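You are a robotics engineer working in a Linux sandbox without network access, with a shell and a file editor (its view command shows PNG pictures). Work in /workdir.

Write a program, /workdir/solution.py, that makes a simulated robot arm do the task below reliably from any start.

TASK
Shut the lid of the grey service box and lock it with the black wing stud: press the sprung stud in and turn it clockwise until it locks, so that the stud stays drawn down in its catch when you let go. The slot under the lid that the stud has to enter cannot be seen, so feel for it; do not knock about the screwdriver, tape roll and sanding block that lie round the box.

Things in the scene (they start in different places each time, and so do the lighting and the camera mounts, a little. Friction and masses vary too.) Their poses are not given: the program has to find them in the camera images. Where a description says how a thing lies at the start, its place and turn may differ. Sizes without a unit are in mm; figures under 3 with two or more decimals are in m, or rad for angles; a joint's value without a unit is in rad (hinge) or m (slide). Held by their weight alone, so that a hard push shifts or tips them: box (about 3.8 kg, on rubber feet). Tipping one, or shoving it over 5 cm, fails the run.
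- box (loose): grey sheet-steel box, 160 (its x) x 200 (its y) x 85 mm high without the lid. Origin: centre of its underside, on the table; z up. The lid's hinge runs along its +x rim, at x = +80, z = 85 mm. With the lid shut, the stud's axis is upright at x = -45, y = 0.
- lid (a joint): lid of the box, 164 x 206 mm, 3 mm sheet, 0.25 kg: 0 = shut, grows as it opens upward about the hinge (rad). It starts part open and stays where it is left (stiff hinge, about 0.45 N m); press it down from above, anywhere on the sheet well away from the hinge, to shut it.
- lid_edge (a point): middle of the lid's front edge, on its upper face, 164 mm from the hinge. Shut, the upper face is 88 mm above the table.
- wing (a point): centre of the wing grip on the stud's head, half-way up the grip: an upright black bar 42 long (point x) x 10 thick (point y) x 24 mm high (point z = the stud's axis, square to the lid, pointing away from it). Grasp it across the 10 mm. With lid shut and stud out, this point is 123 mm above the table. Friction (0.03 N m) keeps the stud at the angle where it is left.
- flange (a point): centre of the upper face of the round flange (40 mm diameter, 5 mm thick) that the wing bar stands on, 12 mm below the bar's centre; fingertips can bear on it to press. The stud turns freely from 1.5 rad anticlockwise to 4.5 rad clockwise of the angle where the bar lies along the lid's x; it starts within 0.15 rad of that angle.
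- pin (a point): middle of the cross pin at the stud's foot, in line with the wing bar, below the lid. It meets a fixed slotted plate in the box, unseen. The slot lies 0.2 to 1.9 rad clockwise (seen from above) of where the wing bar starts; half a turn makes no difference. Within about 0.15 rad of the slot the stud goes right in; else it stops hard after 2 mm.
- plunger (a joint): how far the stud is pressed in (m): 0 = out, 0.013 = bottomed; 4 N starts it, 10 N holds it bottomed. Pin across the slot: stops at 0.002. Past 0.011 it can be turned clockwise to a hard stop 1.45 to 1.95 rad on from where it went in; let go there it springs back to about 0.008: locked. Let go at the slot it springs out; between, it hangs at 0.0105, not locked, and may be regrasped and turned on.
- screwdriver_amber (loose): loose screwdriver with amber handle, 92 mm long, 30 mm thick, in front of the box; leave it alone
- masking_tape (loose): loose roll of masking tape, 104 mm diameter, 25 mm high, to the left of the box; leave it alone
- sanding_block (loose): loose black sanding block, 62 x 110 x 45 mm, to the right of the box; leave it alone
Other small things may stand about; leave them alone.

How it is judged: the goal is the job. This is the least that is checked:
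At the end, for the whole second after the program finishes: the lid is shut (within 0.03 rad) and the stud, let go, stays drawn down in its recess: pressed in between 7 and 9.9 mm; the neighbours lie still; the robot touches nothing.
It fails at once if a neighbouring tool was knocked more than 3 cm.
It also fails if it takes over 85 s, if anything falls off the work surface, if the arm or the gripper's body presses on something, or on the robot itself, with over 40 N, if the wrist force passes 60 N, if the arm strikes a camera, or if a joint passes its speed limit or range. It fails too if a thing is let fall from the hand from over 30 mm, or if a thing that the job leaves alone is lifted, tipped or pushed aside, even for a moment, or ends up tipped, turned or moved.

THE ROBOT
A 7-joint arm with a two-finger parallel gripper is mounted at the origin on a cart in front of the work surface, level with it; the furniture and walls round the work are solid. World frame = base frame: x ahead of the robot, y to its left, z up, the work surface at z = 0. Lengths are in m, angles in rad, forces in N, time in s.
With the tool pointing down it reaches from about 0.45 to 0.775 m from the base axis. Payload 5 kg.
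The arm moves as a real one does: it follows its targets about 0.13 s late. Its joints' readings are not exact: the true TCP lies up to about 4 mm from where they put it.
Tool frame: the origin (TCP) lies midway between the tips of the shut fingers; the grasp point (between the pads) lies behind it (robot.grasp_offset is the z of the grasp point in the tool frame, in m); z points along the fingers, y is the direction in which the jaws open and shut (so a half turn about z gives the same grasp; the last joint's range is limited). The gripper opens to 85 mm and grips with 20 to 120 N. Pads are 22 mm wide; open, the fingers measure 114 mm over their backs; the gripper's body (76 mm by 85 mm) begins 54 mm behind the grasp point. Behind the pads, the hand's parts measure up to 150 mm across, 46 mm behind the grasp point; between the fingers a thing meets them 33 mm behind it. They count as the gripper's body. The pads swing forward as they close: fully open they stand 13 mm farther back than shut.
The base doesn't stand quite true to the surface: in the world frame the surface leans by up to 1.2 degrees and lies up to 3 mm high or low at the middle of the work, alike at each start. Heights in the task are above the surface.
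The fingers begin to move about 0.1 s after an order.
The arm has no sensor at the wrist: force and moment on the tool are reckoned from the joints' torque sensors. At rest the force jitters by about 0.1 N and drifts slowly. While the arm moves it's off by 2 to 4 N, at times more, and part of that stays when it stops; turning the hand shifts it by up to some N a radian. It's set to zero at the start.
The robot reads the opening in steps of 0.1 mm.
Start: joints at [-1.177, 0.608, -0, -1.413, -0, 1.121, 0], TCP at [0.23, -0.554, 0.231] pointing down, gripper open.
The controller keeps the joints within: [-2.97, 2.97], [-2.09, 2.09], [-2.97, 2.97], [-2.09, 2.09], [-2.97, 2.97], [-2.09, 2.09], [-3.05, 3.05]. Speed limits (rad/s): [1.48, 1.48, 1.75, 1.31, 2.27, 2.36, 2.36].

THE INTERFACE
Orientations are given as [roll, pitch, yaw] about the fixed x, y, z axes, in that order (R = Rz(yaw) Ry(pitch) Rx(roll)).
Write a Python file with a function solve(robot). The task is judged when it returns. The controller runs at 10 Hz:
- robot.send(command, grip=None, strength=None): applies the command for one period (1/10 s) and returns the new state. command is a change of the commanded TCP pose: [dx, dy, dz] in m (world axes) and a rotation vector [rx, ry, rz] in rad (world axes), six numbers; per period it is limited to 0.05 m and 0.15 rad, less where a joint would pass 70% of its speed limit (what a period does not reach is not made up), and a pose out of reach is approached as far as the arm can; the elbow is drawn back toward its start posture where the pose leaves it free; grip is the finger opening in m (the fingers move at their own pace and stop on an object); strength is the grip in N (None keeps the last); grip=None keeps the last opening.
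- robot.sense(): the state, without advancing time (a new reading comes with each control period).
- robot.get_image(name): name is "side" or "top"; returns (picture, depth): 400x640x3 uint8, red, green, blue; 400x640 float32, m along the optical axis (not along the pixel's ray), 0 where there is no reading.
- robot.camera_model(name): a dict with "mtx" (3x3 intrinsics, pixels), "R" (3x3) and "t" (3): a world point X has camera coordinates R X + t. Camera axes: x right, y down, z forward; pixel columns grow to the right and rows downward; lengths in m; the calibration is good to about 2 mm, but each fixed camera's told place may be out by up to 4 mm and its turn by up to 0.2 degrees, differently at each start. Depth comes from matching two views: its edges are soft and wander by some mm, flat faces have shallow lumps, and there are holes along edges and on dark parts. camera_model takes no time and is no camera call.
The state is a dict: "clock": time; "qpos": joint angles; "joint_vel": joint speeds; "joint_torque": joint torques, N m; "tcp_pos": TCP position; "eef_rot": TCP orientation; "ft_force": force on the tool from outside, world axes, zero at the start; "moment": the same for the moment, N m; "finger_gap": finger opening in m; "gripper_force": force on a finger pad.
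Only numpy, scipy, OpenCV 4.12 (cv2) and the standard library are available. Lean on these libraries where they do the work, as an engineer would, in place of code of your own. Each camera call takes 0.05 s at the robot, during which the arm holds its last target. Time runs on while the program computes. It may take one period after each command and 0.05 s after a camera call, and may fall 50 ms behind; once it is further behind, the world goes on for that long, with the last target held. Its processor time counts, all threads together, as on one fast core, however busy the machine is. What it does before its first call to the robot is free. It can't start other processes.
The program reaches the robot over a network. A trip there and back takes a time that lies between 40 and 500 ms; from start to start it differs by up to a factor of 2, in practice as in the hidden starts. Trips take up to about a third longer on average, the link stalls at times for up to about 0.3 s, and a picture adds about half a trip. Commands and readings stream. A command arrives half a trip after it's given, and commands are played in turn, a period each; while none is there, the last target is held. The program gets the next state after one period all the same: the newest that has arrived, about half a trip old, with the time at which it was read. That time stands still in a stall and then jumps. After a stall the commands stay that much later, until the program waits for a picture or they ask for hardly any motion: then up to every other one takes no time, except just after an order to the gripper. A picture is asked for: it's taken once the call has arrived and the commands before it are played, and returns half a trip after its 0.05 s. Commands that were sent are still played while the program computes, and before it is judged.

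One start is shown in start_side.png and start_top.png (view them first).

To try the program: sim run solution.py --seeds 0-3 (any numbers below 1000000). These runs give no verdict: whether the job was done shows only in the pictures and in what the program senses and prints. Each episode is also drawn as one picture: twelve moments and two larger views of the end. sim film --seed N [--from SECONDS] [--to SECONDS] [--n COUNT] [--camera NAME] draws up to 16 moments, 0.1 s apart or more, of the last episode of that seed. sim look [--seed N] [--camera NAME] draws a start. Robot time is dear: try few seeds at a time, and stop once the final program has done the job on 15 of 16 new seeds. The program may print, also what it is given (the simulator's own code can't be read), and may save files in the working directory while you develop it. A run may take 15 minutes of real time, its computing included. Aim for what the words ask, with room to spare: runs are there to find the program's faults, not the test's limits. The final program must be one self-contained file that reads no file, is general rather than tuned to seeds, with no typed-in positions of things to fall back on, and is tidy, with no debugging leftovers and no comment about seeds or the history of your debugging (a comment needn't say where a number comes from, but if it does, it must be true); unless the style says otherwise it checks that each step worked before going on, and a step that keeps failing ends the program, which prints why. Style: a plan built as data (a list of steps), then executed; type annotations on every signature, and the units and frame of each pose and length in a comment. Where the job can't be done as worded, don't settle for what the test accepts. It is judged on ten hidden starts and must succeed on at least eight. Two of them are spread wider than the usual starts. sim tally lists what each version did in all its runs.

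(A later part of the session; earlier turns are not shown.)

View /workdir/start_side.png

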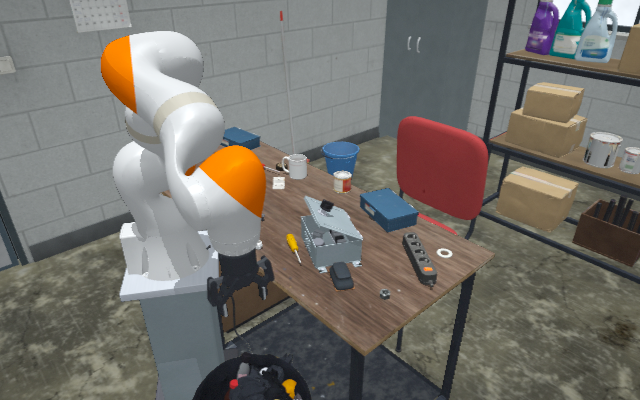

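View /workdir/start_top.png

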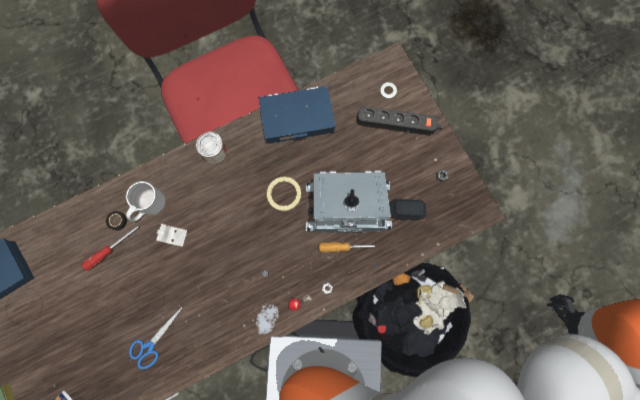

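```bash
cd /workdir; sed -e '/global DBG/d' -e '/print(len(fits)/d' perc.py > head.py; cat > exp_tail.py <<'E'

import pickle
LOG=[]
class Arm:
    def __init__(s,robot):
        s.robot=robot; s.state=robot.sense(); s.pos=s.state['tcp_pos'].copy(); s.rot=Rotation.from_euler('xyz',s.state['eef_rot'])
        s.yaw=s.state['qpos'][0]-s.state['qpos'][6]; s.lean=Rotation.identity(); s.tag=''
    def step(s,pos=None,yaw=None,grip=None,strength=None):
        pos=s.pos if pos is None else pos; yaw=s.yaw if yaw is None else yaw
        rot=s.lean*Rotation.from_euler('xyz',[np.pi,0,yaw])
        s.state=s.robot.send(np.r_[pos-s.pos,(rot*s.rot.inv()).as_rotvec()],grip,strength)
        s.pos,s.yaw,s.rot=np.array(pos),yaw,rot
        LOG.append(dict(s.state,cmd=s.pos.copy(),yaw=yaw,tag=s.tag,grip=grip))
    def move(s,pos,yaw=None,v=0.2):
        yaw=s.yaw if yaw is None else yaw
        a=np.array([np.hypot(*s.pos[:2]),np.arctan2(s.pos[1],s.pos[0]),s.pos[2],s.yaw]); b=np.array([np.hypot(*pos[:2]),np.arctan2(pos[1],pos[0]),pos[2],yaw])
        n=int(np.ceil(15*max(np.linalg.norm(pos-s.pos)/v,abs(b-a)[1]/.8,abs(b[3]-a[3])/1.3,abs((b-a)[3]-(b-a)[1])/1.3,0.2)))
        for t in np.arange(1,n+1)/n:
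            r,p,z,y=a+(b-a)*t*t*(3-2*t); s.step(np.array([r*np.cos(p),r*np.sin(p),z]),y)
    def hold(s,n,**k):
        for _ in range(n): s.step(**k)
    @property
    def F(s): return s.state['ft_force']
def solve(robot):
    try: run(robot)
    finally: pickle.dump(LOG,open('log.pkl','wb'))
def run(robot):
    box=find_box(take_view(robot,'top')); arm=Arm(robot); up=box.axes[:,2]
    arm.lean=Rotation.align_vectors([up],[[0,0,1]])[0]
    psi=np.arctan2(box.axes[1,0],box.axes[0,0]); stud=box.lid_point(.125,0,0,0); az=np.arctan2(stud[1],stud[0])
    q7=(az-psi+2.9)%np.pi-2.9; gy=az-q7
    ly=gy-np.pi/2 if q7<-1.3 else gy+np.pi/2
    print(stud,psi,box.lid_angle,q7)
    side=max((-.06,.06),key=lambda y:np.linalg.norm(box.lid_point(.135,y,0,0)[:2]))
    p=box.lid_point(.135,side,0,box.lid_angle+.2)
    arm.tag='go'; arm.step(grip=0,strength=40); arm.move(np.r_[p[:2],.27],ly,.5); arm.move(p); arm.hold(6)
    arm.tag='arc'
    for a in np.arange(box.lid_angle+.2,.09,-.025): arm.step(box.lid_point(.135,side,0,a))
    arm.hold(5); arm.tag='touch'; f0=arm.F@up
    for i in range(70):
        arm.step(arm.pos-up*.0004)
        if arm.F@up>f0+9: break
    arm.hold(6); zl=arm.state['tcp_pos']@up; 
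    arm.tag='unload'
    for i in range(10): arm.step(arm.pos+up*.0004)
    stud=stud+up*(zl-stud@up); print(stud)
    arm.tag='over'; arm.move(arm.pos+up*.065); arm.step(grip=.07,strength=20); arm.move(stud+up*.065); arm.move(stud+up*.026); arm.hold(6)
    def centre(w,g0):
        ax=arm.rot.as_matrix()[:,1]; f0=arm.F.copy()
        for g in np.arange(g0,w-.002,-.0007):
            arm.step(grip=g)
            if abs((arm.F-f0)@ax)>1.5: break
        gap=arm.state['finger_gap']; d=np.sign((arm.F-f0)@ax)*(gap-w)/2
        arm.hold(4); arm.step(grip=g0); arm.hold(3); print('centre',gap,d)
        arm.move(arm.pos+ax*d)
    arm.tag='cx'; centre(.042,.07); arm.tag='turn'; arm.move(arm.pos,gy); arm.hold(8,grip=.035); arm.tag='cy'; centre(.010,.035)
    arm.tag='grip'; arm.hold(3)
    for g in np.arange(.02,.006,-.001): arm.step(grip=g)
    arm.hold(5,grip=0)
    arm.tag='press'; f0=arm.F@up
    for i in range(40):
        arm.step(arm.pos-up*.0003)
        if arm.F@up>f0+10: break
    arm.hold(5); arm.tag='search'; f1=arm.F@up
    for i in range(80):
        arm.step(yaw=arm.yaw-.025)
        if arm.F@up<f0+6 or abs(arm.state['moment'][2])>.5: break
    arm.hold(5); arm.tag='in'
    for i in range(40):
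        arm.step(arm.pos-up*.0005)
        if arm.F@up>f0+16: break
    arm.hold(5); arm.tag='lock'; m0=arm.state['moment'][2]
    for i in range(60):
        arm.step(yaw=arm.yaw-.04)
        if abs(arm.state['moment'][2]-m0)>.5 or arm.state['qpos'][6]>2.9: break
    arm.hold(5); arm.tag='rise'
    for i in range(20): arm.step(arm.pos+up*.0005)
    arm.tag='free'; arm.hold(6,grip=.04); arm.move(arm.pos+up*.08)
E
cat head.py exp_tail.py > exp.py
cat > show.py <<'E'
import pickle,sys,numpy as np
L=pickle.load(open(sys.argv[1],'rb'))
f=lambda a,p=1:' '.join(f'{x:{p+5}.{p}f}' for x in a)
for s in L:
    if len(sys.argv)>2 and s['tag'] not in sys.argv[2:]: continue
    print(f"{s['clock']:5.2f} {s['tag'][:6]:6} z{s['cmd'][2]*1e3:6.1f} e{f((s['tcp_pos']-s['cmd'])*1e3)} y{s['yaw']:5.2f} q7{s['qpos'][6]:6.2f} F{f(s['ft_force'])} M{s['moment'][2]:5.2f} g{s['finger_gap']*1e3:4.1f} {s['gripper_force']:.0f}")
E
sim run exp.py --seeds 0; python3 show.py log.pkl go arc touch unload over cx turn cy
```

```bash
cd /workdir; python3 show.py log.pkl grip press search in lock rise free
```

```text
seed 0: ran (51.04 s, 0.48 s of it while the program computed)
  peaks (forces smoothed over 0.04 s; joint_speed as a share of its limit): {'wrist_N': 39.3, 'joint_speed': 0.45}
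  printed:
    [ 0.52304122 -0.08940621  0.08947625] -0.028272585334545023 0.5125270532327546 -0.14102647227748655
    [ 0.52307224 -0.0893751   0.085235  ]
    centre 0.049044 0.0035219999999999974
    centre 0.011224 0.0006119999999999997
seed 0 drawn, picture: /workdir/pics/film_7_0.png
1 run
 0.72 go     z 231.3 e   0.0   -0.0    0.0 y-1.18 q7  0.00 F  -0.0    0.0    0.1 M 0.00 g85.4 0
 0.82 go     z 231.4 e  -1.3   -0.6   -0.1 y-1.17 q7 -0.00 F   0.2    0.1    0.1 M 0.01 g84.1 0
 0.92 go     z 231.8 e  -5.2   -2.6   -0.4 y-1.15 q7 -0.01 F  -0.1   -0.3    0.4 M-0.01 g70.9 0
 1.02 go     z 232.3 e -10.1   -5.1   -0.8 y-1.11 q7 -0.01 F  -0.1   -0.4   -0.1 M-0.01 g56.6 0
 1.12 go     z 233.0 e -15.0   -7.8   -1.2 y-1.06 q7 -0.03 F  -0.9   -0.2   -0.9 M 0.00 g41.4 0
 1.22 go     z 233.9 e -19.4  -10.5   -1.6 y-1.00 q7 -0.05 F   0.1    0.0   -0.7 M 0.01 g25.5 0
 1.32 go     z 234.9 e -23.3  -13.3   -1.9 y-0.93 q7 -0.07 F  -2.2    0.1   -0.0 M 0.04 g 9.8 0
 1.42 go     z 236.1 e -26.7  -16.1   -2.2 y-0.84 q7 -0.11 F  -2.3    1.5   -1.5 M 0.10 g 0.1 0
 1.52 go     z 237.4 e -29.6  -18.9   -2.5 y-0.75 q7 -0.15 F  -2.3    0.4   -0.2 M 0.07 g 0.0 0
 1.62 go     z 238.8 e -31.8  -21.7   -2.8 y-0.65 q7 -0.19 F  -1.9   -0.2   -0.9 M 0.05 g 0.0 0
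 1.72 go     z 240.3 e -33.6  -24.6   -3.0 y-0.55 q7 -0.25 F  -2.9    0.3   -1.8 M 0.11 g 0.0 0
 1.82 go     z 241.9 e -34.7  -27.4   -3.2 y-0.43 q7 -0.30 F  -2.1   -0.8   -1.4 M 0.05 g 0.0 0
 1.92 go     z 243.6 e -35.4  -30.1   -3.4 y-0.32 q7 -0.36 F  -2.7   -0.2   -1.6 M 0.10 g 0.0 0
 2.02 go     z 245.3 e -35.5  -32.6   -3.5 y-0.20 q7 -0.43 F  -5.1    0.6   -1.6 M 0.23 g 0.0 0
 2.12 go     z 247.1 e -35.1  -35.0   -3.6 y-0.07 q7 -0.50 F  -5.7   -0.8   -2.3 M 0.23 g 0.0 0
 2.22 go     z 248.8 e -34.3  -37.1   -3.7 y 0.06 q7 -0.57 F  -7.0   -0.9   -1.8 M 0.30 g 0.0 0
 2.32 go     z 250.7 e -33.0  -39.0   -3.7 y 0.18 q7 -0.64 F  -5.3   -1.5   -0.7 M 0.24 g 0.0 0
 2.41 go     z 252.5 e -32.7  -42.0   -3.9 y 0.31 q7 -0.71 F  -6.3   -2.2   -2.2 M 0.31 g 0.0 0
 2.52 go     z 254.3 e -29.5  -41.5   -3.8 y 0.44 q7 -0.79 F  -5.0   -3.5   -1.3 M 0.25 g 0.0 0
 2.61 go     z 256.0 e -28.6  -43.8   -3.9 y 0.56 q7 -0.86 F  -4.6   -3.4   -1.0 M 0.25 g 0.0 0
 2.72 go     z 257.8 e -25.1  -42.3   -3.6 y 0.68 q7 -0.94 F  -6.6   -3.1   -2.3 M 0.37 g 0.0 0
 2.82 go     z 259.4 e -22.6  -42.0   -3.5 y 0.80 q7 -1.02 F  -6.2   -4.6   -0.3 M 0.38 g 0.0 0
 2.92 go     z 261.0 e -20.2  -41.3   -3.4 y 0.91 q7 -1.09 F  -5.0   -4.0   -1.1 M 0.33 g 0.0 0
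 3.01 go     z 262.5 e -18.5  -41.6   -3.4 y 1.02 q7 -1.16 F  -6.2   -4.7   -1.8 M 0.40 g 0.0 0
 3.11 go     z 264.0 e -16.0  -39.8   -3.2 y 1.12 q7 -1.23 F  -4.2   -5.2   -1.9 M 0.32 g 0.0 0
 3.21 go     z 265.3 e -13.6  -37.4   -3.0 y 1.21 q7 -1.29 F  -5.4   -6.7   -1.2 M 0.42 g 0.0 0
 3.32 go     z 266.4 e -10.9  -33.1   -2.6 y 1.29 q7 -1.36 F  -6.2   -6.2   -0.5 M 0.44 g 0.0 0
 3.41 go     z 267.5 e  -9.3  -31.1   -2.4 y 1.36 q7 -1.41 F  -6.9   -6.4   -1.1 M 0.47 g 0.0 0
 3.52 go     z 268.3 e  -7.1  -26.1   -2.0 y 1.43 q7 -1.47 F  -6.4   -5.6   -0.7 M 0.41 g 0.0 0
 3.62 go     z 269.0 e  -5.5  -21.9   -1.7 y 1.48 q7 -1.52 F  -5.3   -8.1   -2.7 M 0.49 g 0.0 0
 3.72 go     z 269.6 e  -4.0  -17.3   -1.3 y 1.51 q7 -1.56 F  -4.6   -7.2   -2.4 M 0.44 g 0.0 0
 3.82 go     z 269.9 e  -2.7  -12.2   -0.9 y 1.53 q7 -1.60 F  -3.6   -8.4   -1.1 M 0.49 g 0.0 0
 3.91 go     z 270.0 e  -1.5   -7.2   -0.6 y 1.54 q7 -1.62 F  -4.2   -7.6   -1.1 M 0.45 g 0.0 0
 4.02 go     z 264.8 e  -0.5   -2.4    5.0 y 1.54 q7 -1.64 F  -5.4   -6.2   -0.5 M 0.40 g 0.0 0
 4.11 go     z 251.5 e  -0.1   -0.6   17.6 y 1.54 q7 -1.65 F  -4.9   -6.4    0.4 M 0.42 g 0.0 0
 4.21 go     z 233.3 e   0.1   -0.1   30.6 y 1.54 q7 -1.66 F  -4.1   -5.9    1.0 M 0.33 g 0.0 0
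 4.32 go     z 213.4 e   0.3   -0.1   37.5 y 1.54 q7 -1.66 F  -3.9   -6.6   -0.8 M 0.37 g 0.0 0
 4.41 go     z 195.2 e   0.3   -0.1   40.1 y 1.54 q7 -1.66 F  -5.2   -7.2   -1.9 M 0.41 g 0.0 0
 4.52 go     z 181.9 e   0.2   -0.1   33.0 y 1.54 q7 -1.66 F  -4.3   -8.2    0.5 M 0.44 g 0.0 0
 4.62 go     z 176.7 e   0.1   -0.0   20.7 y 1.54 q7 -1.66 F  -5.8   -7.4   -0.7 M 0.42 g 0.0 0
 4.72 go     z 176.7 e  -0.1    0.0    8.0 y 1.54 q7 -1.66 F  -4.6   -7.0   -0.7 M 0.41 g 0.0 0
 4.82 go     z 176.7 e  -0.1    0.1    1.9 y 1.54 q7 -1.67 F  -4.7   -7.4   -1.6 M 0.43 g 0.0 0
 4.91 go     z 176.7 e  -0.1    0.0    0.4 y 1.54 q7 -1.67 F  -4.6   -7.5   -1.1 M 0.42 g 0.0 0
 5.02 go     z 176.7 e  -0.0    0.0    0.1 y 1.54 q7 -1.68 F  -5.0   -7.4   -0.9 M 0.43 g 0.0 0
 5.11 go     z 176.7 e  -0.0    0.0    0.0 y 1.54 q7 -1.68 F  -4.9   -7.6   -0.7 M 0.42 g 0.0 0
 5.22 go     z 176.7 e  -0.0    0.0   -0.0 y 1.54 q7 -1.69 F  -4.9   -7.6   -0.7 M 0.43 g 0.0 0
 5.32 arc    z 176.7 e  -0.0    0.0   -0.0 y 1.54 q7 -1.69 F  -5.0   -7.6   -0.8 M 0.43 g 0.0 0
 5.42 arc    z 174.2 e   2.2   -0.1    2.5 y 1.54 q7 -1.70 F  -4.9   -7.5   -0.9 M 0.42 g 0.0 0
 5.52 arc    z 171.6 e   3.9   -0.1    4.6 y 1.54 q7 -1.70 F  -4.4   -7.8   -0.6 M 0.42 g 0.0 0
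 5.62 arc    z 168.9 e   4.3   -0.1    5.3 y 1.54 q7 -1.71 F  -4.9   -7.4   -0.7 M 0.42 g 0.0 0
 5.72 arc    z 166.2 e   4.2   -0.2    5.5 y 1.54 q7 -1.71 F  -3.7   -8.0   -1.5 M 0.42 g 0.0 0
 5.81 arc    z 163.4 e   4.3   -0.2    5.8 y 1.54 q7 -1.71 F  -4.2   -6.7   -1.3 M 0.40 g 0.0 0
 5.91 arc    z 160.6 e   4.2   -0.2    5.9 y 1.54 q7 -1.72 F  -3.6   -7.4   -0.9 M 0.38 g 0.0 0
 6.01 arc    z 157.8 e   4.0   -0.2    6.1 y 1.54 q7 -1.72 F  -3.5   -7.1   -1.2 M 0.38 g 0.0 0
 6.11 arc    z 154.9 e   3.9   -0.1    6.1 y 1.54 q7 -1.73 F  -3.7   -6.4   -1.6 M 0.36 g 0.0 0
 6.22 arc    z 152.0 e   3.5   -0.1    6.0 y 1.54 q7 -1.73 F  -2.8   -7.4   -1.5 M 0.38 g 0.0 0
 6.32 arc    z 149.0 e   3.4   -0.1    6.1 y 1.54 q7 -1.73 F  -3.2   -6.6   -0.7 M 0.36 g-0.0 1
 6.41 arc    z 146.0 e   3.5   -0.1    6.5 y 1.54 q7 -1.74 F  -2.2   -6.9    0.2 M 0.37 g-0.0 1
 6.52 arc    z 142.9 e   3.2   -0.1    6.3 y 1.54 q7 -1.74 F  -2.5   -6.9    0.5 M 0.36 g-0.0 1
 6.61 arc    z 139.8 e   3.2   -0.1    6.6 y 1.54 q7 -1.74 F  -2.6   -6.7    0.3 M 0.37 g-0.0 1
 6.72 arc    z 136.7 e   2.9   -0.1    6.5 y 1.54 q7 -1.75 F  -2.6   -5.8    0.1 M 0.32 g-0.0 1
 6.81 arc    z 133.5 e   2.9   -0.1    6.8 y 1.54 q7 -1.75 F  -3.2   -6.0   -0.2 M 0.34 g-0.0 1
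 6.91 arc    z 130.4 e   2.7   -0.1    6.9 y 1.54 q7 -1.75 F  -3.3   -5.4    0.3 M 0.32 g-0.0 1
 7.02 arc    z 127.2 e   2.4   -0.1    6.7 y 1.54 q7 -1.76 F  -3.4   -6.1   -0.5 M 0.36 g-0.0 1
 7.12 arc    z 123.9 e   2.3   -0.1    6.7 y 1.54 q7 -1.76 F  -3.8   -5.7    0.3 M 0.34 g-0.0 1
 7.22 arc    z 120.7 e   2.1   -0.1    6.8 y 1.54 q7 -1.76 F  -3.1   -5.2    0.3 M 0.30 g-0.0 1
 7.31 arc    z 117.4 e   2.0   -0.1    7.1 y 1.54 q7 -1.76 F  -2.4   -6.5   -0.4 M 0.37 g-0.0 1
 7.42 arc    z 114.1 e   1.8   -0.1    6.8 y 1.54 q7 -1.76 F  -2.8   -7.1   -0.4 M 0.40 g-0.0 1
 7.52 arc    z 110.8 e   1.6   -0.1    6.9 y 1.54 q7 -1.77 F  -1.5   -6.7   -0.1 M 0.36 g-0.0 1
 7.62 arc    z 107.4 e   1.4   -0.1    6.9 y 1.54 q7 -1.77 F  -1.2   -6.1   -0.1 M 0.33 g-0.0 1
 7.72 arc    z 104.1 e   1.2   -0.1    6.9 y 1.54 q7 -1.77 F  -1.1   -5.7   -0.5 M 0.30 g-0.0 1
 7.82 arc    z 104.1 e   0.6   -0.0    3.6 y 1.54 q7 -1.77 F  -1.3   -5.8   -0.3 M 0.34 g-0.0 1
 7.92 arc    z 104.1 e   0.2    0.0    1.0 y 1.54 q7 -1.78 F  -0.9   -5.4   -0.5 M 0.29 g-0.0 0
 8.01 arc    z 104.1 e   0.1    0.0    0.2 y 1.54 q7 -1.78 F  -1.3   -6.0    0.1 M 0.33 g-0.0 0
 8.12 arc    z 104.1 e   0.1    0.0    0.1 y 1.54 q7 -1.78 F  -1.2   -5.7    0.2 M 0.31 g-0.0 0
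 8.22 arc    z 104.1 e   0.1    0.0    0.1 y 1.54 q7 -1.78 F  -1.3   -5.8    0.3 M 0.30 g-0.0 0
 8.32 touch  z 103.7 e   0.1    0.0    0.4 y 1.54 q7 -1.78 F  -1.2   -5.6    0.2 M 0.32 g-0.0 0
 8.42 touch  z 103.3 e   0.1    0.0    0.8 y 1.54 q7 -1.79 F  -1.5   -5.7    0.3 M 0.32 g-0.0 0
 8.52 touch  z 102.9 e   0.1    0.0    0.8 y 1.54 q7 -1.79 F  -1.6   -5.9    0.2 M 0.31 g-0.0 0
 8.62 touch  z 102.5 e   0.0    0.0    0.9 y 1.54 q7 -1.79 F  -2.0   -6.1    0.3 M 0.32 g-0.0 0
 8.72 touch  z 102.1 e   0.0    0.0    0.8 y 1.54 q7 -1.79 F  -2.3   -6.0    0.5 M 0.32 g 0.0 0
 8.81 touch  z 101.7 e  -0.0    0.0    0.9 y 1.54 q7 -1.79 F  -2.5   -5.9    0.4 M 0.31 g 0.0 0
 8.91 touch  z 101.3 e  -0.0    0.0    0.9 y 1.54 q7 -1.79 F  -2.9   -5.9    0.5 M 0.31 g 0.0 0
 9.01 touch  z 100.9 e  -0.1    0.0    0.9 y 1.54 q7 -1.79 F  -3.4   -6.2    0.6 M 0.34 g 0.0 0
 9.12 touch  z 100.5 e  -0.1    0.0    0.8 y 1.54 q7 -1.80 F  -3.6   -6.7    0.4 M 0.36 g 0.0 0
 9.22 touch  z 100.1 e  -0.1    0.0    0.8 y 1.54 q7 -1.80 F  -3.6   -6.8    0.8 M 0.35 g 0.0 0
 9.32 touch  z  99.7 e  -0.1    0.0    0.8 y 1.54 q7 -1.80 F  -3.6   -6.6    1.0 M 0.36 g 0.0 0
 9.41 touch  z  99.3 e  -0.1    0.0    0.9 y 1.54 q7 -1.80 F  -3.8   -6.6    0.8 M 0.37 g 0.0 0
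 9.45 touch  z  98.9 e  -0.1   -0.0    1.1 y 1.54 q7 -1.80 F  -3.7   -6.7    0.7 M 0.35 g 0.0 0
 9.61 touch  z  98.5 e  -0.1   -0.0    0.9 y 1.54 q7 -1.80 F  -3.7   -7.1    0.7 M 0.37 g 0.0 0
 9.72 touch  z  98.1 e  -0.1   -0.0    0.8 y 1.54 q7 -1.80 F  -3.9   -7.5    0.6 M 0.41 g 0.0 0
 9.82 touch  z  97.7 e  -0.1   -0.0    0.8 y 1.54 q7 -1.80 F  -3.6   -7.6    0.9 M 0.40 g 0.0 0
 9.92 touch  z  97.3 e  -0.1   -0.0    0.8 y 1.54 q7 -1.81 F  -3.8   -7.8    1.4 M 0.40 g 0.0 0
10.01 touch  z  96.9 e  -0.1   -0.0    0.9 y 1.54 q7 -1.81 F  -4.1   -8.2    1.3 M 0.43 g 0.0 0
10.12 touch  z  96.5 e  -0.1   -0.0    0.8 y 1.54 q7 -1.81 F  -3.8   -7.8    1.6 M 0.40 g 0.0 0
10.21 touch  z  96.1 e  -0.1   -0.0    0.9 y 1.54 q7 -1.81 F  -3.9   -7.8    1.3 M 0.41 g 0.0 0
10.31 touch  z  95.7 e  -0.1   -0.0    0.9 y 1.54 q7 -1.81 F  -3.7   -8.2    1.3 M 0.41 g 0.0 0
10.42 touch  z  95.3 e  -0.1   -0.0    0.8 y 1.54 q7 -1.81 F  -4.0   -8.0    1.7 M 0.42 g 0.0 0
10.52 touch  z  94.9 e  -0.1   -0.0    0.8 y 1.54 q7 -1.81 F  -3.9   -7.5    1.3 M 0.40 g 0.0 0
10.62 touch  z  94.5 e  -0.1   -0.0    0.8 y 1.54 q7 -1.81 F  -4.0   -7.6    1.6 M 0.41 g 0.0 0
10.72 touch  z  94.1 e  -0.1   -0.0    0.8 y 1.54 q7 -1.81 F  -3.9   -7.8    1.9 M 0.40 g 0.0 0
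10.81 touch  z  93.7 e  -0.1   -0.0    0.9 y 1.54 q7 -1.81 F  -4.1   -7.6    2.0 M 0.41 g 0.0 0
10.92 touch  z  93.3 e  -0.1   -0.0    0.8 y 1.54 q7 -1.81 F  -4.0   -7.4    1.9 M 0.38 g 0.0 0
11.01 touch  z  92.9 e  -0.1   -0.0    0.9 y 1.54 q7 -1.82 F  -3.9   -7.4    1.5 M 0.40 g 0.0 0
11.11 touch  z  92.5 e  -0.1   -0.0    0.9 y 1.54 q7 -1.82 F  -4.4   -7.6    1.4 M 0.42 g 0.0 0
11.22 touch  z  92.1 e  -0.1   -0.0    0.8 y 1.54 q7 -1.82 F  -4.7   -7.6    0.8 M 0.42 g 0.0 0
11.31 touch  z  91.7 e  -0.1   -0.0    0.9 y 1.54 q7 -1.82 F  -4.9   -7.7    0.9 M 0.42 g 0.0 0
11.42 touch  z  91.3 e  -0.1   -0.0    0.8 y 1.54 q7 -1.82 F  -4.9   -7.9    0.9 M 0.41 g 0.0 0
11.51 touch  z  90.9 e  -0.1   -0.0    0.9 y 1.54 q7 -1.82 F  -4.9   -7.6    0.6 M 0.42 g 0.0 0
11.61 touch  z  90.5 e  -0.1   -0.0    0.9 y 1.54 q7 -1.82 F  -5.0   -7.4    0.8 M 0.40 g 0.0 0
11.72 touch  z  90.1 e  -0.1   -0.0    0.8 y 1.54 q7 -1.82 F  -4.7   -7.4    0.8 M 0.42 g 0.0 0
11.82 touch  z  89.7 e  -0.1   -0.0    0.8 y 1.54 q7 -1.82 F  -4.4   -7.5    0.6 M 0.41 g 0.0 0
11.92 touch  z  89.3 e  -0.1   -0.0    0.8 y 1.54 q7 -1.82 F  -4.0   -7.4    0.6 M 0.40 g 0.0 0
12.02 touch  z  88.9 e  -0.1   -0.0    0.8 y 1.54 q7 -1.82 F  -4.0   -7.7    0.2 M 0.41 g 0.0 0
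12.12 touch  z  88.5 e  -0.1   -0.0    0.8 y 1.54 q7 -1.82 F  -4.0   -7.5    0.4 M 0.41 g 0.0 0
12.22 touch  z  88.1 e  -0.1   -0.0    0.8 y 1.54 q7 -1.82 F  -4.4   -7.3    0.3 M 0.39 g 0.0 0
12.31 touch  z  87.7 e  -0.1   -0.0    0.9 y 1.54 q7 -1.82 F  -4.6   -7.2    0.5 M 0.37 g 0.0 0
12.42 touch  z  87.3 e  -0.1   -0.0    0.8 y 1.54 q7 -1.82 F  -4.9   -7.2    0.4 M 0.39 g 0.0 0
12.51 touch  z  86.9 e  -0.1   -0.0    0.9 y 1.54 q7 -1.82 F  -4.1   -7.0    0.6 M 0.38 g 0.0 0
12.62 touch  z  86.5 e  -0.1   -0.0    0.8 y 1.54 q7 -1.82 F  -4.1   -7.0    0.6 M 0.37 g 0.0 0
12.72 touch  z  86.1 e  -0.1   -0.0    0.8 y 1.54 q7 -1.82 F  -4.3   -6.8    0.3 M 0.39 g 0.0 0
12.82 touch  z  85.7 e  -0.1   -0.0    0.8 y 1.54 q7 -1.83 F  -3.8   -6.6    0.5 M 0.36 g 0.0 0
12.92 touch  z  85.3 e  -0.1   -0.0    0.8 y 1.54 q7 -1.83 F  -4.0   -7.1    0.7 M 0.37 g-0.0 1
13.02 touch  z  84.9 e  -0.1   -0.0    0.8 y 1.54 q7 -1.83 F  -3.5   -7.1    0.8 M 0.38 g-0.0 1
13.12 touch  z  84.5 e  -0.1   -0.0    0.8 y 1.54 q7 -1.83 F  -3.6   -7.0    1.0 M 0.37 g-0.0 1
13.22 touch  z  84.1 e  -0.0   -0.0    1.0 y 1.54 q7 -1.83 F  -6.3   -6.7   12.3 M 0.38 g-0.0 6
13.32 touch  z  84.1 e  -0.0   -0.0    0.8 y 1.54 q7 -1.83 F  -9.0   -6.6   22.0 M 0.40 g-0.0 11
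13.42 touch  z  84.1 e   0.0   -0.1    0.6 y 1.54 q7 -1.83 F -11.2   -5.9   28.6 M 0.40 g-0.0 14
13.52 touch  z  84.1 e   0.0   -0.1    0.6 y 1.54 q7 -1.83 F -11.6   -5.7   29.9 M 0.40 g-0.0 15
13.62 touch  z  84.1 e   0.0   -0.1    0.6 y 1.54 q7 -1.83 F -11.6   -5.7   30.1 M 0.42 g-0.0 15
13.72 touch  z  84.1 e   0.0   -0.1    0.6 y 1.54 q7 -1.83 F -11.8   -5.8   30.0 M 0.40 g-0.0 15
13.82 touch  z  84.1 e   0.0   -0.1    0.6 y 1.54 q7 -1.83 F -11.5   -5.8   30.0 M 0.40 g-0.0 15
13.92 unload z  84.5 e   0.0   -0.1    0.2 y 1.54 q7 -1.83 F -11.8   -5.7   30.0 M 0.41 g-0.0 15
14.01 unload z  84.9 e  -0.0   -0.1   -0.1 y 1.54 q7 -1.83 F -11.4   -5.7   27.1 M 0.40 g-0.0 14
14.12 unload z  85.3 e  -0.0   -0.0   -0.4 y 1.54 q7 -1.83 F  -9.0   -6.3   18.0 M 0.39 g-0.0 9
14.22 unload z  85.7 e  -0.1   -0.0   -0.6 y 1.54 q7 -1.83 F  -6.9   -6.6    8.5 M 0.37 g-0.0 4
14.32 unload z  86.1 e  -0.1    0.0   -0.8 y 1.54 q7 -1.83 F  -3.9   -7.1    0.2 M 0.39 g-0.0 0
14.42 unload z  86.5 e   0.0    0.0   -0.8 y 1.54 q7 -1.83 F  -3.4   -7.2   -0.0 M 0.39 g 0.0 0
14.52 unload z  86.9 e   0.0    0.0   -0.8 y 1.54 q7 -1.83 F  -3.6   -7.5   -0.3 M 0.40 g 0.0 0
14.62 unload z  87.3 e   0.0    0.0   -0.8 y 1.54 q7 -1.83 F  -3.6   -7.8   -0.5 M 0.41 g 0.0 0
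14.72 unload z  87.7 e   0.0    0.0   -0.8 y 1.54 q7 -1.83 F  -3.6   -7.6   -0.9 M 0.39 g 0.0 0
14.82 unload z  88.1 e   0.0    0.0   -0.8 y 1.54 q7 -1.83 F  -3.6   -7.7   -1.1 M 0.40 g 0.0 0
14.92 over   z  94.9 e   0.1    0.1   -7.2 y 1.54 q7 -1.83 F  -3.2   -7.9   -1.2 M 0.42 g 0.0 0
15.01 over   z 111.0 e   0.1    0.2  -21.9 y 1.54 q7 -1.83 F  -3.8   -7.4   -2.0 M 0.39 g 0.0 0
15.12 over   z 130.2 e   0.1    0.3  -33.6 y 1.54 q7 -1.83 F  -4.9   -7.6   -2.2 M 0.43 g 0.0 0
15.21 over   z 146.3 e   0.2    0.3  -36.7 y 1.54 q7 -1.83 F  -4.6   -8.5   -0.6 M 0.46 g 0.0 0
15.32 over   z 153.1 e   0.3    0.1  -24.6 y 1.54 q7 -1.83 F  -3.7   -8.3   -0.8 M 0.46 g 0.0 0
15.42 over   z 153.1 e   0.3   -0.0   -9.9 y 1.54 q7 -1.83 F  -5.3   -7.9   -0.9 M 0.45 g 0.0 0
15.51 over   z 152.8 e  -1.1   -6.2   -2.4 y 1.54 q7 -1.83 F  -5.3   -8.0   -0.8 M 0.45 g 0.5 0
15.62 over   z 152.1 e  -4.1  -19.7    0.5 y 1.54 q7 -1.83 F  -4.1   -9.6   -1.2 M 0.46 g15.9 0
15.72 over   z 151.2 e  -5.8  -30.9    1.4 y 1.54 q7 -1.82 F  -3.0   -8.7   -1.0 M 0.39 g30.7 0
15.82 over   z 150.5 e  -5.2  -32.5    1.5 y 1.54 q7 -1.79 F  -4.7   -8.3   -1.7 M 0.42 g45.8 0
15.92 over   z 150.2 e  -3.2  -22.7    1.1 y 1.54 q7 -1.76 F  -4.8   -5.8   -1.3 M 0.37 g60.5 0
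16.01 over   z 140.1 e  -1.3  -10.0   10.6 y 1.54 q7 -1.73 F  -4.5   -4.9   -0.4 M 0.36 g69.9 0
16.12 over   z 121.3 e  -0.3   -2.3   26.9 y 1.54 q7 -1.72 F  -4.6   -5.6    0.9 M 0.38 g70.0 0
16.22 over   z 111.2 e   0.1   -0.7   27.2 y 1.54 q7 -1.72 F  -4.5   -6.5    2.0 M 0.39 g70.0 0
16.31 over   z 111.2 e   0.1   -0.2   13.7 y 1.54 q7 -1.71 F  -5.4   -7.5   -0.5 M 0.42 g70.0 0
16.40 over   z 111.2 e  -0.1   -0.0    4.1 y 1.54 q7 -1.71 F  -6.0   -7.7   -2.2 M 0.45 g70.0 0
16.52 over   z 111.2 e  -0.1    0.0    0.6 y 1.54 q7 -1.71 F  -4.2   -7.1   -0.9 M 0.39 g70.0 0
16.62 over   z 111.2 e  -0.0    0.0    0.1 y 1.54 q7 -1.71 F  -4.1   -7.0   -0.5 M 0.37 g70.0 0
16.71 over   z 111.2 e  -0.0    0.0    0.0 y 1.54 q7 -1.72 F  -4.0   -6.7   -0.6 M 0.38 g70.0 0
16.82 over   z 111.2 e  -0.0   -0.0    0.0 y 1.54 q7 -1.72 F  -4.1   -6.7   -0.9 M 0.38 g70.0 0
16.92 cx     z 111.2 e   0.0   -0.0    0.0 y 1.54 q7 -1.72 F  -4.2   -6.8   -0.8 M 0.39 g70.0 0
17.02 cx     z 111.2 e   0.0   -0.0    0.0 y 1.54 q7 -1.72 F  -4.1   -6.7   -0.7 M 0.38 g70.0 0
17.12 cx     z 111.2 e   0.0   -0.0    0.0 y 1.54 q7 -1.72 F  -4.1   -6.8   -0.7 M 0.39 g70.0 0
17.22 cx     z 111.2 e   0.0   -0.0    0.0 y 1.54 q7 -1.72 F  -4.1   -6.8   -0.8 M 0.38 g69.3 0
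17.32 cx     z 111.2 e  -0.0    0.0   -0.0 y 1.54 q7 -1.72 F  -4.0   -6.9   -0.8 M 0.38 g68.6 0
17.42 cx     z 111.2 e   0.0    0.0   -0.0 y 1.54 q7 -1.72 F  -4.2   -6.9   -0.9 M 0.38 g68.0 0
17.51 cx     z 111.2 e   0.0   -0.0    0.0 y 1.54 q7 -1.72 F  -4.2   -7.1   -0.7 M 0.39 g67.2 0
17.62 cx     z 111.2 e   0.0   -0.0   -0.0 y 1.54 q7 -1.72 F  -4.2   -7.0   -0.9 M 0.38 g66.5 0
17.71 cx     z 111.2 e   0.0   -0.0    0.0 y 1.54 q7 -1.72 F  -4.3   -7.1   -0.9 M 0.38 g65.8 0
17.81 cx     z 111.2 e   0.0   -0.0    0.0 y 1.54 q7 -1.72 F  -4.3   -6.8   -1.0 M 0.39 g65.1 0
17.92 cx     z 111.2 e   0.0    0.0    0.0 y 1.54 q7 -1.72 F  -4.3   -6.9   -0.8 M 0.39 g64.4 0
18.02 cx     z 111.2 e   0.0    0.0   -0.0 y 1.54 q7 -1.72 F  -4.4   -6.9   -0.9 M 0.38 g63.7 0
18.12 cx     z 111.2 e   0.0   -0.0    0.0 y 1.54 q7 -1.72 F  -4.1   -6.8   -0.8 M 0.39 g63.0 0
18.21 cx     z 111.2 e   0.0   -0.0    0.0 y 1.54 q7 -1.72 F  -4.4   -6.8   -1.0 M 0.38 g62.3 0
18.32 cx     z 111.2 e   0.0    0.0    0.0 y 1.54 q7 -1.72 F  -4.1   -7.1   -0.8 M 0.38 g61.6 0
18.41 cx     z 111.2 e   0.0   -0.0    0.0 y 1.54 q7 -1.72 F  -4.1   -6.9   -0.9 M 0.38 g60.9 0
18.51 cx     z 111.2 e   0.0   -0.0    0.0 y 1.54 q7 -1.72 F  -4.2   -6.8   -0.7 M 0.37 g60.1 0
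18.62 cx     z 111.2 e  -0.0   -0.0    0.0 y 1.54 q7 -1.72 F  -4.3   -7.0   -0.7 M 0.38 g59.5 0
18.71 cx     z 111.2 e   0.0   -0.0    0.0 y 1.54 q7 -1.72 F  -4.2   -6.8   -0.8 M 0.39 g58.8 0
18.82 cx     z 111.2 e   0.0   -0.0    0.0 y 1.54 q7 -1.72 F  -4.2   -6.8   -0.8 M 0.38 g58.1 0
18.92 cx     z 111.2 e   0.0   -0.0    0.0 y 1.54 q7 -1.72 F  -4.2   -6.8   -0.9 M 0.39 g57.5 0
19.01 cx     z 111.2 e   0.0   -0.0    0.0 y 1.54 q7 -1.72 F  -4.2   -6.9   -1.0 M 0.38 g56.7 0
19.12 cx     z 111.2 e   0.0   -0.0    0.0 y 1.54 q7 -1.72 F  -4.0   -6.9   -0.7 M 0.39 g56.0 0
19.21 cx     z 111.2 e   0.0   -0.0   -0.0 y 1.54 q7 -1.72 F  -4.1   -7.0   -1.1 M 0.39 g55.3 0
19.31 cx     z 111.2 e   0.0   -0.0    0.0 y 1.54 q7 -1.72 F  -4.1   -6.9   -0.9 M 0.39 g54.7 0
19.42 cx     z 111.2 e   0.0   -0.0    0.0 y 1.54 q7 -1.72 F  -4.2   -7.0   -0.7 M 0.38 g53.9 0
19.52 cx     z 111.2 e   0.0   -0.0    0.0 y 1.54 q7 -1.72 F  -4.1   -6.9   -0.7 M 0.38 g53.2 0
19.62 cx     z 111.2 e   0.0   -0.0    0.0 y 1.54 q7 -1.72 F  -4.0   -6.9   -0.8 M 0.38 g52.5 0
19.72 cx     z 111.2 e   0.0   -0.0    0.0 y 1.54 q7 -1.72 F  -4.1   -6.9   -0.7 M 0.38 g51.9 0
19.82 cx     z 111.2 e   0.0   -0.0    0.0 y 1.54 q7 -1.72 F  -4.1   -6.9   -0.7 M 0.38 g51.1 0
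19.92 cx     z 111.2 e   0.0   -0.0    0.0 y 1.54 q7 -1.72 F  -4.0   -6.9   -0.8 M 0.39 g50.4 0
20.02 cx     z 111.2 e   0.2   -0.0    0.1 y 1.54 q7 -1.72 F  -2.9   -6.7   -0.0 M 0.38 g49.7 1
20.11 cx     z 111.2 e   0.4   -0.0    0.1 y 1.54 q7 -1.72 F  -1.3   -6.4    1.2 M 0.36 g49.0 1
20.21 cx     z 111.2 e   0.5   -0.0    0.2 y 1.54 q7 -1.72 F   0.2   -6.2    2.4 M 0.37 g48.3 2
20.32 cx     z 111.2 e   0.7   -0.0    0.3 y 1.54 q7 -1.72 F   1.8   -6.5    2.5 M 0.36 g47.7 3
20.41 cx     z 111.2 e   0.7   -0.0    0.3 y 1.54 q7 -1.72 F   1.7   -6.3    2.3 M 0.38 g47.7 3
20.52 cx     z 111.2 e   0.7   -0.0    0.3 y 1.54 q7 -1.72 F   1.8   -6.5    2.3 M 0.38 g47.7 3
20.61 cx     z 111.2 e   0.7   -0.0    0.3 y 1.54 q7 -1.72 F   1.8   -6.5    2.3 M 0.37 g47.7 3
20.72 cx     z 111.2 e   0.7   -0.0    0.3 y 1.54 q7 -1.72 F   1.8   -6.5    2.4 M 0.37 g47.7 3
20.82 cx     z 111.2 e   0.0    0.0    0.0 y 1.54 q7 -1.72 F  -4.4   -6.6   -0.6 M 0.37 g59.5 0
20.92 cx     z 111.2 e   0.0   -0.0    0.0 y 1.54 q7 -1.72 F  -4.5   -6.5   -0.6 M 0.38 g69.9 0
21.02 cx     z 111.2 e  -0.9    0.0   -0.0 y 1.54 q7 -1.72 F  -4.5   -6.6   -0.5 M 0.36 g70.0 0
21.11 cx     z 111.3 e  -2.6    0.1   -0.0 y 1.54 q7 -1.72 F  -4.6   -6.8   -0.5 M 0.38 g70.0 0
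21.22 cx     z 111.3 e  -2.7    0.1   -0.0 y 1.54 q7 -1.72 F  -4.4   -6.6   -0.1 M 0.38 g70.0 0
21.32 turn   z 111.3 e  -1.4    0.0   -0.0 y 1.53 q7 -1.72 F  -5.2   -5.7   -0.6 M 0.35 g70.0 0
21.42 turn   z 111.3 e  -0.4    0.0   -0.0 y 1.49 q7 -1.72 F  -4.6   -6.0    0.1 M 0.36 g70.0 0
21.52 turn   z 111.3 e  -0.1   -0.0   -0.0 y 1.44 q7 -1.71 F  -4.7   -5.7   -0.6 M 0.34 g70.0 0
21.62 turn   z 111.3 e  -0.0   -0.0   -0.0 y 1.36 q7 -1.68 F  -4.7   -6.1   -1.3 M 0.38 g70.0 0
21.72 turn   z 111.3 e  -0.0   -0.0   -0.0 y 1.27 q7 -1.64 F  -4.7   -6.2   -1.7 M 0.36 g70.0 0
21.82 turn   z 111.3 e  -0.0   -0.0   -0.0 y 1.17 q7 -1.59 F  -3.8   -4.9   -0.7 M 0.30 g70.0 0
21.92 turn   z 111.3 e  -0.0   -0.0   -0.0 y 1.06 q7 -1.51 F  -5.2   -6.2    0.3 M 0.40 g70.0 0
22.02 turn   z 111.3 e  -0.0   -0.0   -0.0 y 0.94 q7 -1.43 F  -5.7   -5.6   -0.7 M 0.40 g70.0 0
22.12 turn   z 111.3 e  -0.0    0.0   -0.0 y 0.82 q7 -1.34 F  -5.9   -5.5   -0.8 M 0.40 g70.0 0
22.21 turn   z 111.3 e  -0.0    0.0   -0.0 y 0.70 q7 -1.25 F  -6.1   -4.7   -1.6 M 0.39 g70.0 0
22.32 turn   z 111.3 e  -0.0    0.0   -0.0 y 0.57 q7 -1.14 F  -6.0   -4.2   -0.8 M 0.39 g70.0 0
22.41 turn   z 111.3 e  -0.0    0.0   -0.0 y 0.45 q7 -1.04 F  -5.3   -3.3   -0.6 M 0.34 g70.0 0
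22.51 turn   z 111.3 e  -0.0    0.0   -0.0 y 0.34 q7 -0.93 F  -5.9   -2.9   -0.6 M 0.32 g70.0 0
22.61 turn   z 111.3 e  -0.0    0.0   -0.0 y 0.24 q7 -0.83 F  -6.8   -3.9   -0.9 M 0.36 g70.0 0
22.71 turn   z 111.3 e  -0.0    0.0   -0.0 y 0.15 q7 -0.73 F  -5.2   -3.6   -2.3 M 0.27 g70.0 0
22.82 turn   z 111.3 e  -0.0    0.0   -0.0 y 0.08 q7 -0.63 F  -5.5   -0.7   -0.9 M 0.28 g70.0 0
22.92 turn   z 111.3 e  -0.0    0.0   -0.0 y 0.02 q7 -0.54 F  -5.9   -1.2   -0.4 M 0.28 g70.0 0
23.02 turn   z 111.3 e  -0.0    0.0   -0.0 y-0.02 q7 -0.47 F  -5.8   -2.8    0.5 M 0.25 g70.0 0
23.12 turn   z 111.3 e   0.0    0.0   -0.0 y-0.03 q7 -0.41 F  -5.7   -3.3   -0.0 M 0.25 g70.0 0
23.22 turn   z 111.3 e   0.0   -0.0   -0.0 y-0.03 q7 -0.37 F  -6.4   -1.5   -0.4 M 0.28 g70.0 0
23.32 turn   z 111.3 e   0.0    0.0   -0.0 y-0.03 q7 -0.35 F  -6.1   -1.2   -0.7 M 0.28 g70.0 0
23.42 turn   z 111.3 e  -0.0    0.0   -0.0 y-0.03 q7 -0.34 F  -6.3   -1.2   -0.7 M 0.28 g58.2 0
23.52 turn   z 111.3 e  -0.0   -0.0   -0.0 y-0.03 q7 -0.33 F  -6.3   -1.1   -0.6 M 0.26 g43.2 0
23.62 turn   z 111.3 e  -0.0    0.0   -0.0 y-0.03 q7 -0.32 F  -6.3   -1.3   -0.7 M 0.27 g35.0 0
23.72 turn   z 111.3 e  -0.0   -0.0   -0.0 y-0.03 q7 -0.32 F  -6.3   -1.2   -0.6 M 0.28 g35.0 0
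23.81 turn   z 111.3 e  -0.0   -0.0   -0.0 y-0.03 q7 -0.31 F  -6.3   -1.4   -0.6 M 0.26 g35.0 0
23.92 turn   z 111.3 e  -0.0   -0.0   -0.0 y-0.03 q7 -0.31 F  -6.2   -1.4   -0.6 M 0.26 g35.0 0
24.02 cy     z 111.3 e  -0.0   -0.0   -0.0 y-0.03 q7 -0.30 F  -6.3   -1.3   -0.8 M 0.28 g35.0 0
24.06 cy     z 111.3 e  -0.0    0.0   -0.0 y-0.03 q7 -0.30 F  -6.2   -1.5   -0.8 M 0.27 g35.0 0
24.06 cy     z 111.3 e  -0.0    0.0   -0.0 y-0.03 q7 -0.30 F  -6.2   -1.5   -0.8 M 0.27 g35.0 0
24.31 cy     z 111.3 e  -0.0   -0.0   -0.0 y-0.03 q7 -0.29 F  -6.2   -1.5   -0.8 M 0.27 g34.3 0
24.42 cy     z 111.3 e  -0.0   -0.0    0.0 y-0.03 q7 -0.28 F  -6.1   -1.5   -0.7 M 0.26 g34.3 0
24.52 cy     z 111.3 e  -0.0    0.0   -0.0 y-0.03 q7 -0.28 F  -6.2   -1.4   -0.7 M 0.28 g33.5 0
24.62 cy     z 111.3 e  -0.0    0.0   -0.0 y-0.03 q7 -0.28 F  -6.1   -1.2   -0.8 M 0.27 g32.9 0
24.72 cy     z 111.3 e  -0.0   -0.0   -0.0 y-0.03 q7 -0.27 F  -6.2   -1.4   -0.7 M 0.27 g32.2 0
24.82 cy     z 111.3 e  -0.0    0.0   -0.0 y-0.03 q7 -0.27 F  -6.3   -1.4   -0.6 M 0.27 g31.5 0
24.92 cy     z 111.3 e  -0.0   -0.0   -0.0 y-0.03 q7 -0.26 F  -6.3   -1.4   -0.7 M 0.26 g30.7 0
25.02 cy     z 111.3 e  -0.0   -0.0   -0.0 y-0.03 q7 -0.26 F  -6.2   -1.2   -0.5 M 0.28 g30.1 0
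25.12 cy     z 111.3 e  -0.0   -0.0   -0.0 y-0.03 q7 -0.26 F  -6.3   -1.6   -0.5 M 0.27 g29.4 0
25.22 cy     z 111.3 e  -0.0   -0.0   -0.0 y-0.03 q7 -0.25 F  -6.2   -1.5   -0.6 M 0.27 g28.7 0
25.32 cy     z 111.3 e  -0.0    0.0   -0.0 y-0.03 q7 -0.25 F  -6.1   -1.4   -0.8 M 0.27 g28.1 0
25.42 cy     z 111.3 e   0.0   -0.0    0.0 y-0.03 q7 -0.25 F  -6.1   -1.4   -0.7 M 0.26 g27.3 0
25.52 cy     z 111.3 e  -0.0   -0.0   -0.0 y-0.03 q7 -0.24 F  -6.2   -1.2   -0.7 M 0.28 g26.6 0
25.62 cy     z 111.3 e  -0.0   -0.0   -0.0 y-0.03 q7 -0.24 F  -6.1   -1.5   -0.8 M 0.28 g25.9 0
25.71 cy     z 111.3 e  -0.0   -0.0   -0.0 y-0.03 q7 -0.24 F  -6.4   -1.5   -0.7 M 0.27 g25.3 0
25.82 cy     z 111.3 e  -0.0   -0.0   -0.0 y-0.03 q7 -0.23 F  -6.3   -1.4   -0.6 M 0.27 g24.5 0
25.92 cy     z 111.3 e   0.0   -0.0    0.0 y-0.03 q7 -0.23 F  -6.2   -1.4   -0.7 M 0.27 g23.8 0
26.02 cy     z 111.3 e  -0.0   -0.0   -0.0 y-0.03 q7 -0.23 F  -6.2   -1.4   -0.6 M 0.26 g23.1 0
26.12 cy     z 111.3 e   0.0   -0.0    0.0 y-0.03 q7 -0.23 F  -6.3   -1.5   -0.5 M 0.26 g22.4 0
26.22 cy     z 111.3 e   0.0    0.0   -0.0 y-0.03 q7 -0.22 F  -6.3   -1.4   -0.6 M 0.26 g21.7 0
26.31 cy     z 111.3 e  -0.0   -0.0   -0.0 y-0.03 q7 -0.22 F  -6.2   -1.6   -0.7 M 0.27 g21.0 0
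26.42 cy     z 111.3 e  -0.0   -0.0   -0.0 y-0.03 q7 -0.22 F  -6.2   -1.5   -0.6 M 0.27 g20.3 0
26.51 cy     z 111.3 e   0.0    0.0    0.0 y-0.03 q7 -0.22 F  -6.2   -1.5   -0.6 M 0.29 g19.6 0
26.62 cy     z 111.3 e  -0.0   -0.0   -0.0 y-0.03 q7 -0.21 F  -6.2   -1.6   -0.7 M 0.28 g18.9 0
26.71 cy     z 111.3 e   0.0   -0.0    0.0 y-0.03 q7 -0.21 F  -6.1   -1.6   -0.8 M 0.28 g18.2 0
26.82 cy     z 111.3 e   0.0   -0.0    0.0 y-0.03 q7 -0.21 F  -6.1   -1.6   -0.6 M 0.28 g17.4 0
26.92 cy     z 111.3 e   0.0    0.0    0.0 y-0.03 q7 -0.21 F  -6.2   -1.6   -0.6 M 0.27 g16.8 0
26.92 cy     z 111.3 e   0.0    0.0    0.0 y-0.03 q7 -0.21 F  -6.2   -1.6   -0.6 M 0.27 g16.8 0
26.92 cy     z 111.3 e   0.0    0.0    0.0 y-0.03 q7 -0.21 F  -6.2   -1.6   -0.6 M 0.27 g16.8 0
27.22 cy     z 111.3 e  -0.0   -0.0   -0.0 y-0.03 q7 -0.20 F  -6.3   -1.6   -0.7 M 0.29 g14.8 0
27.32 cy     z 111.3 e   0.0   -0.0    0.0 y-0.03 q7 -0.20 F  -6.3   -1.5   -0.7 M 0.27 g14.0 0
27.42 cy     z 111.3 e   0.0    0.0    0.0 y-0.03 q7 -0.20 F  -6.2   -1.6   -0.5 M 0.27 g13.3 0
27.52 cy     z 111.3 e   0.0   -0.0    0.0 y-0.03 q7 -0.20 F  -6.2   -1.4   -0.6 M 0.27 g12.7 0
27.62 cy     z 111.3 e   0.0   -0.0    0.0 y-0.03 q7 -0.20 F  -6.3   -1.5   -0.6 M 0.28 g12.0 0
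27.72 cy     z 111.3 e   0.0   -0.1    0.0 y-0.03 q7 -0.19 F  -6.4   -4.1   -0.4 M 0.28 g11.2 1
27.82 cy     z 111.3 e   0.0   -0.2    0.0 y-0.03 q7 -0.19 F  -6.7   -6.2   -0.1 M 0.30 g10.6 2
27.91 cy     z 111.3 e   0.0   -0.4    0.0 y-0.03 q7 -0.19 F  -7.0   -8.1    0.4 M 0.30 g10.0 5
28.02 cy     z 111.3 e   0.0   -0.5    0.1 y-0.03 q7 -0.19 F  -7.4   -7.3    1.1 M 0.32 g 9.6 20
28.12 cy     z 111.3 e   0.0   -0.5    0.1 y-0.03 q7 -0.19 F  -7.4   -7.4    1.2 M 0.31 g 9.6 20
28.22 cy     z 111.3 e   0.0   -0.5    0.1 y-0.03 q7 -0.19 F  -7.4   -7.3    1.2 M 0.32 g 9.6 20
28.32 cy     z 111.3 e   0.0   -0.5    0.1 y-0.03 q7 -0.19 F  -7.4   -7.3    1.1 M 0.31 g 9.6 20
28.41 cy     z 111.3 e   0.0   -0.5    0.1 y-0.03 q7 -0.18 F  -7.2   -7.4    1.3 M 0.33 g 9.6 20
28.42 cy     z 111.3 e   0.0   -0.5    0.1 y-0.03 q7 -0.18 F  -7.4   -7.2    1.5 M 0.31 g 9.6 20
28.42 cy     z 111.3 e   0.0   -0.3    0.1 y-0.03 q7 -0.18 F  -7.4   -7.2    1.5 M 0.31 g 9.6 20
28.72 cy     z 111.3 e   0.0    0.5    0.0 y-0.03 q7 -0.18 F  -6.1   -1.7   -0.6 M 0.27 g35.0 0
28.81 cy     z 111.3 e   0.0    0.6    0.0 y-0.03 q7 -0.18 F  -6.1   -1.5   -0.5 M 0.26 g35.0 0
```

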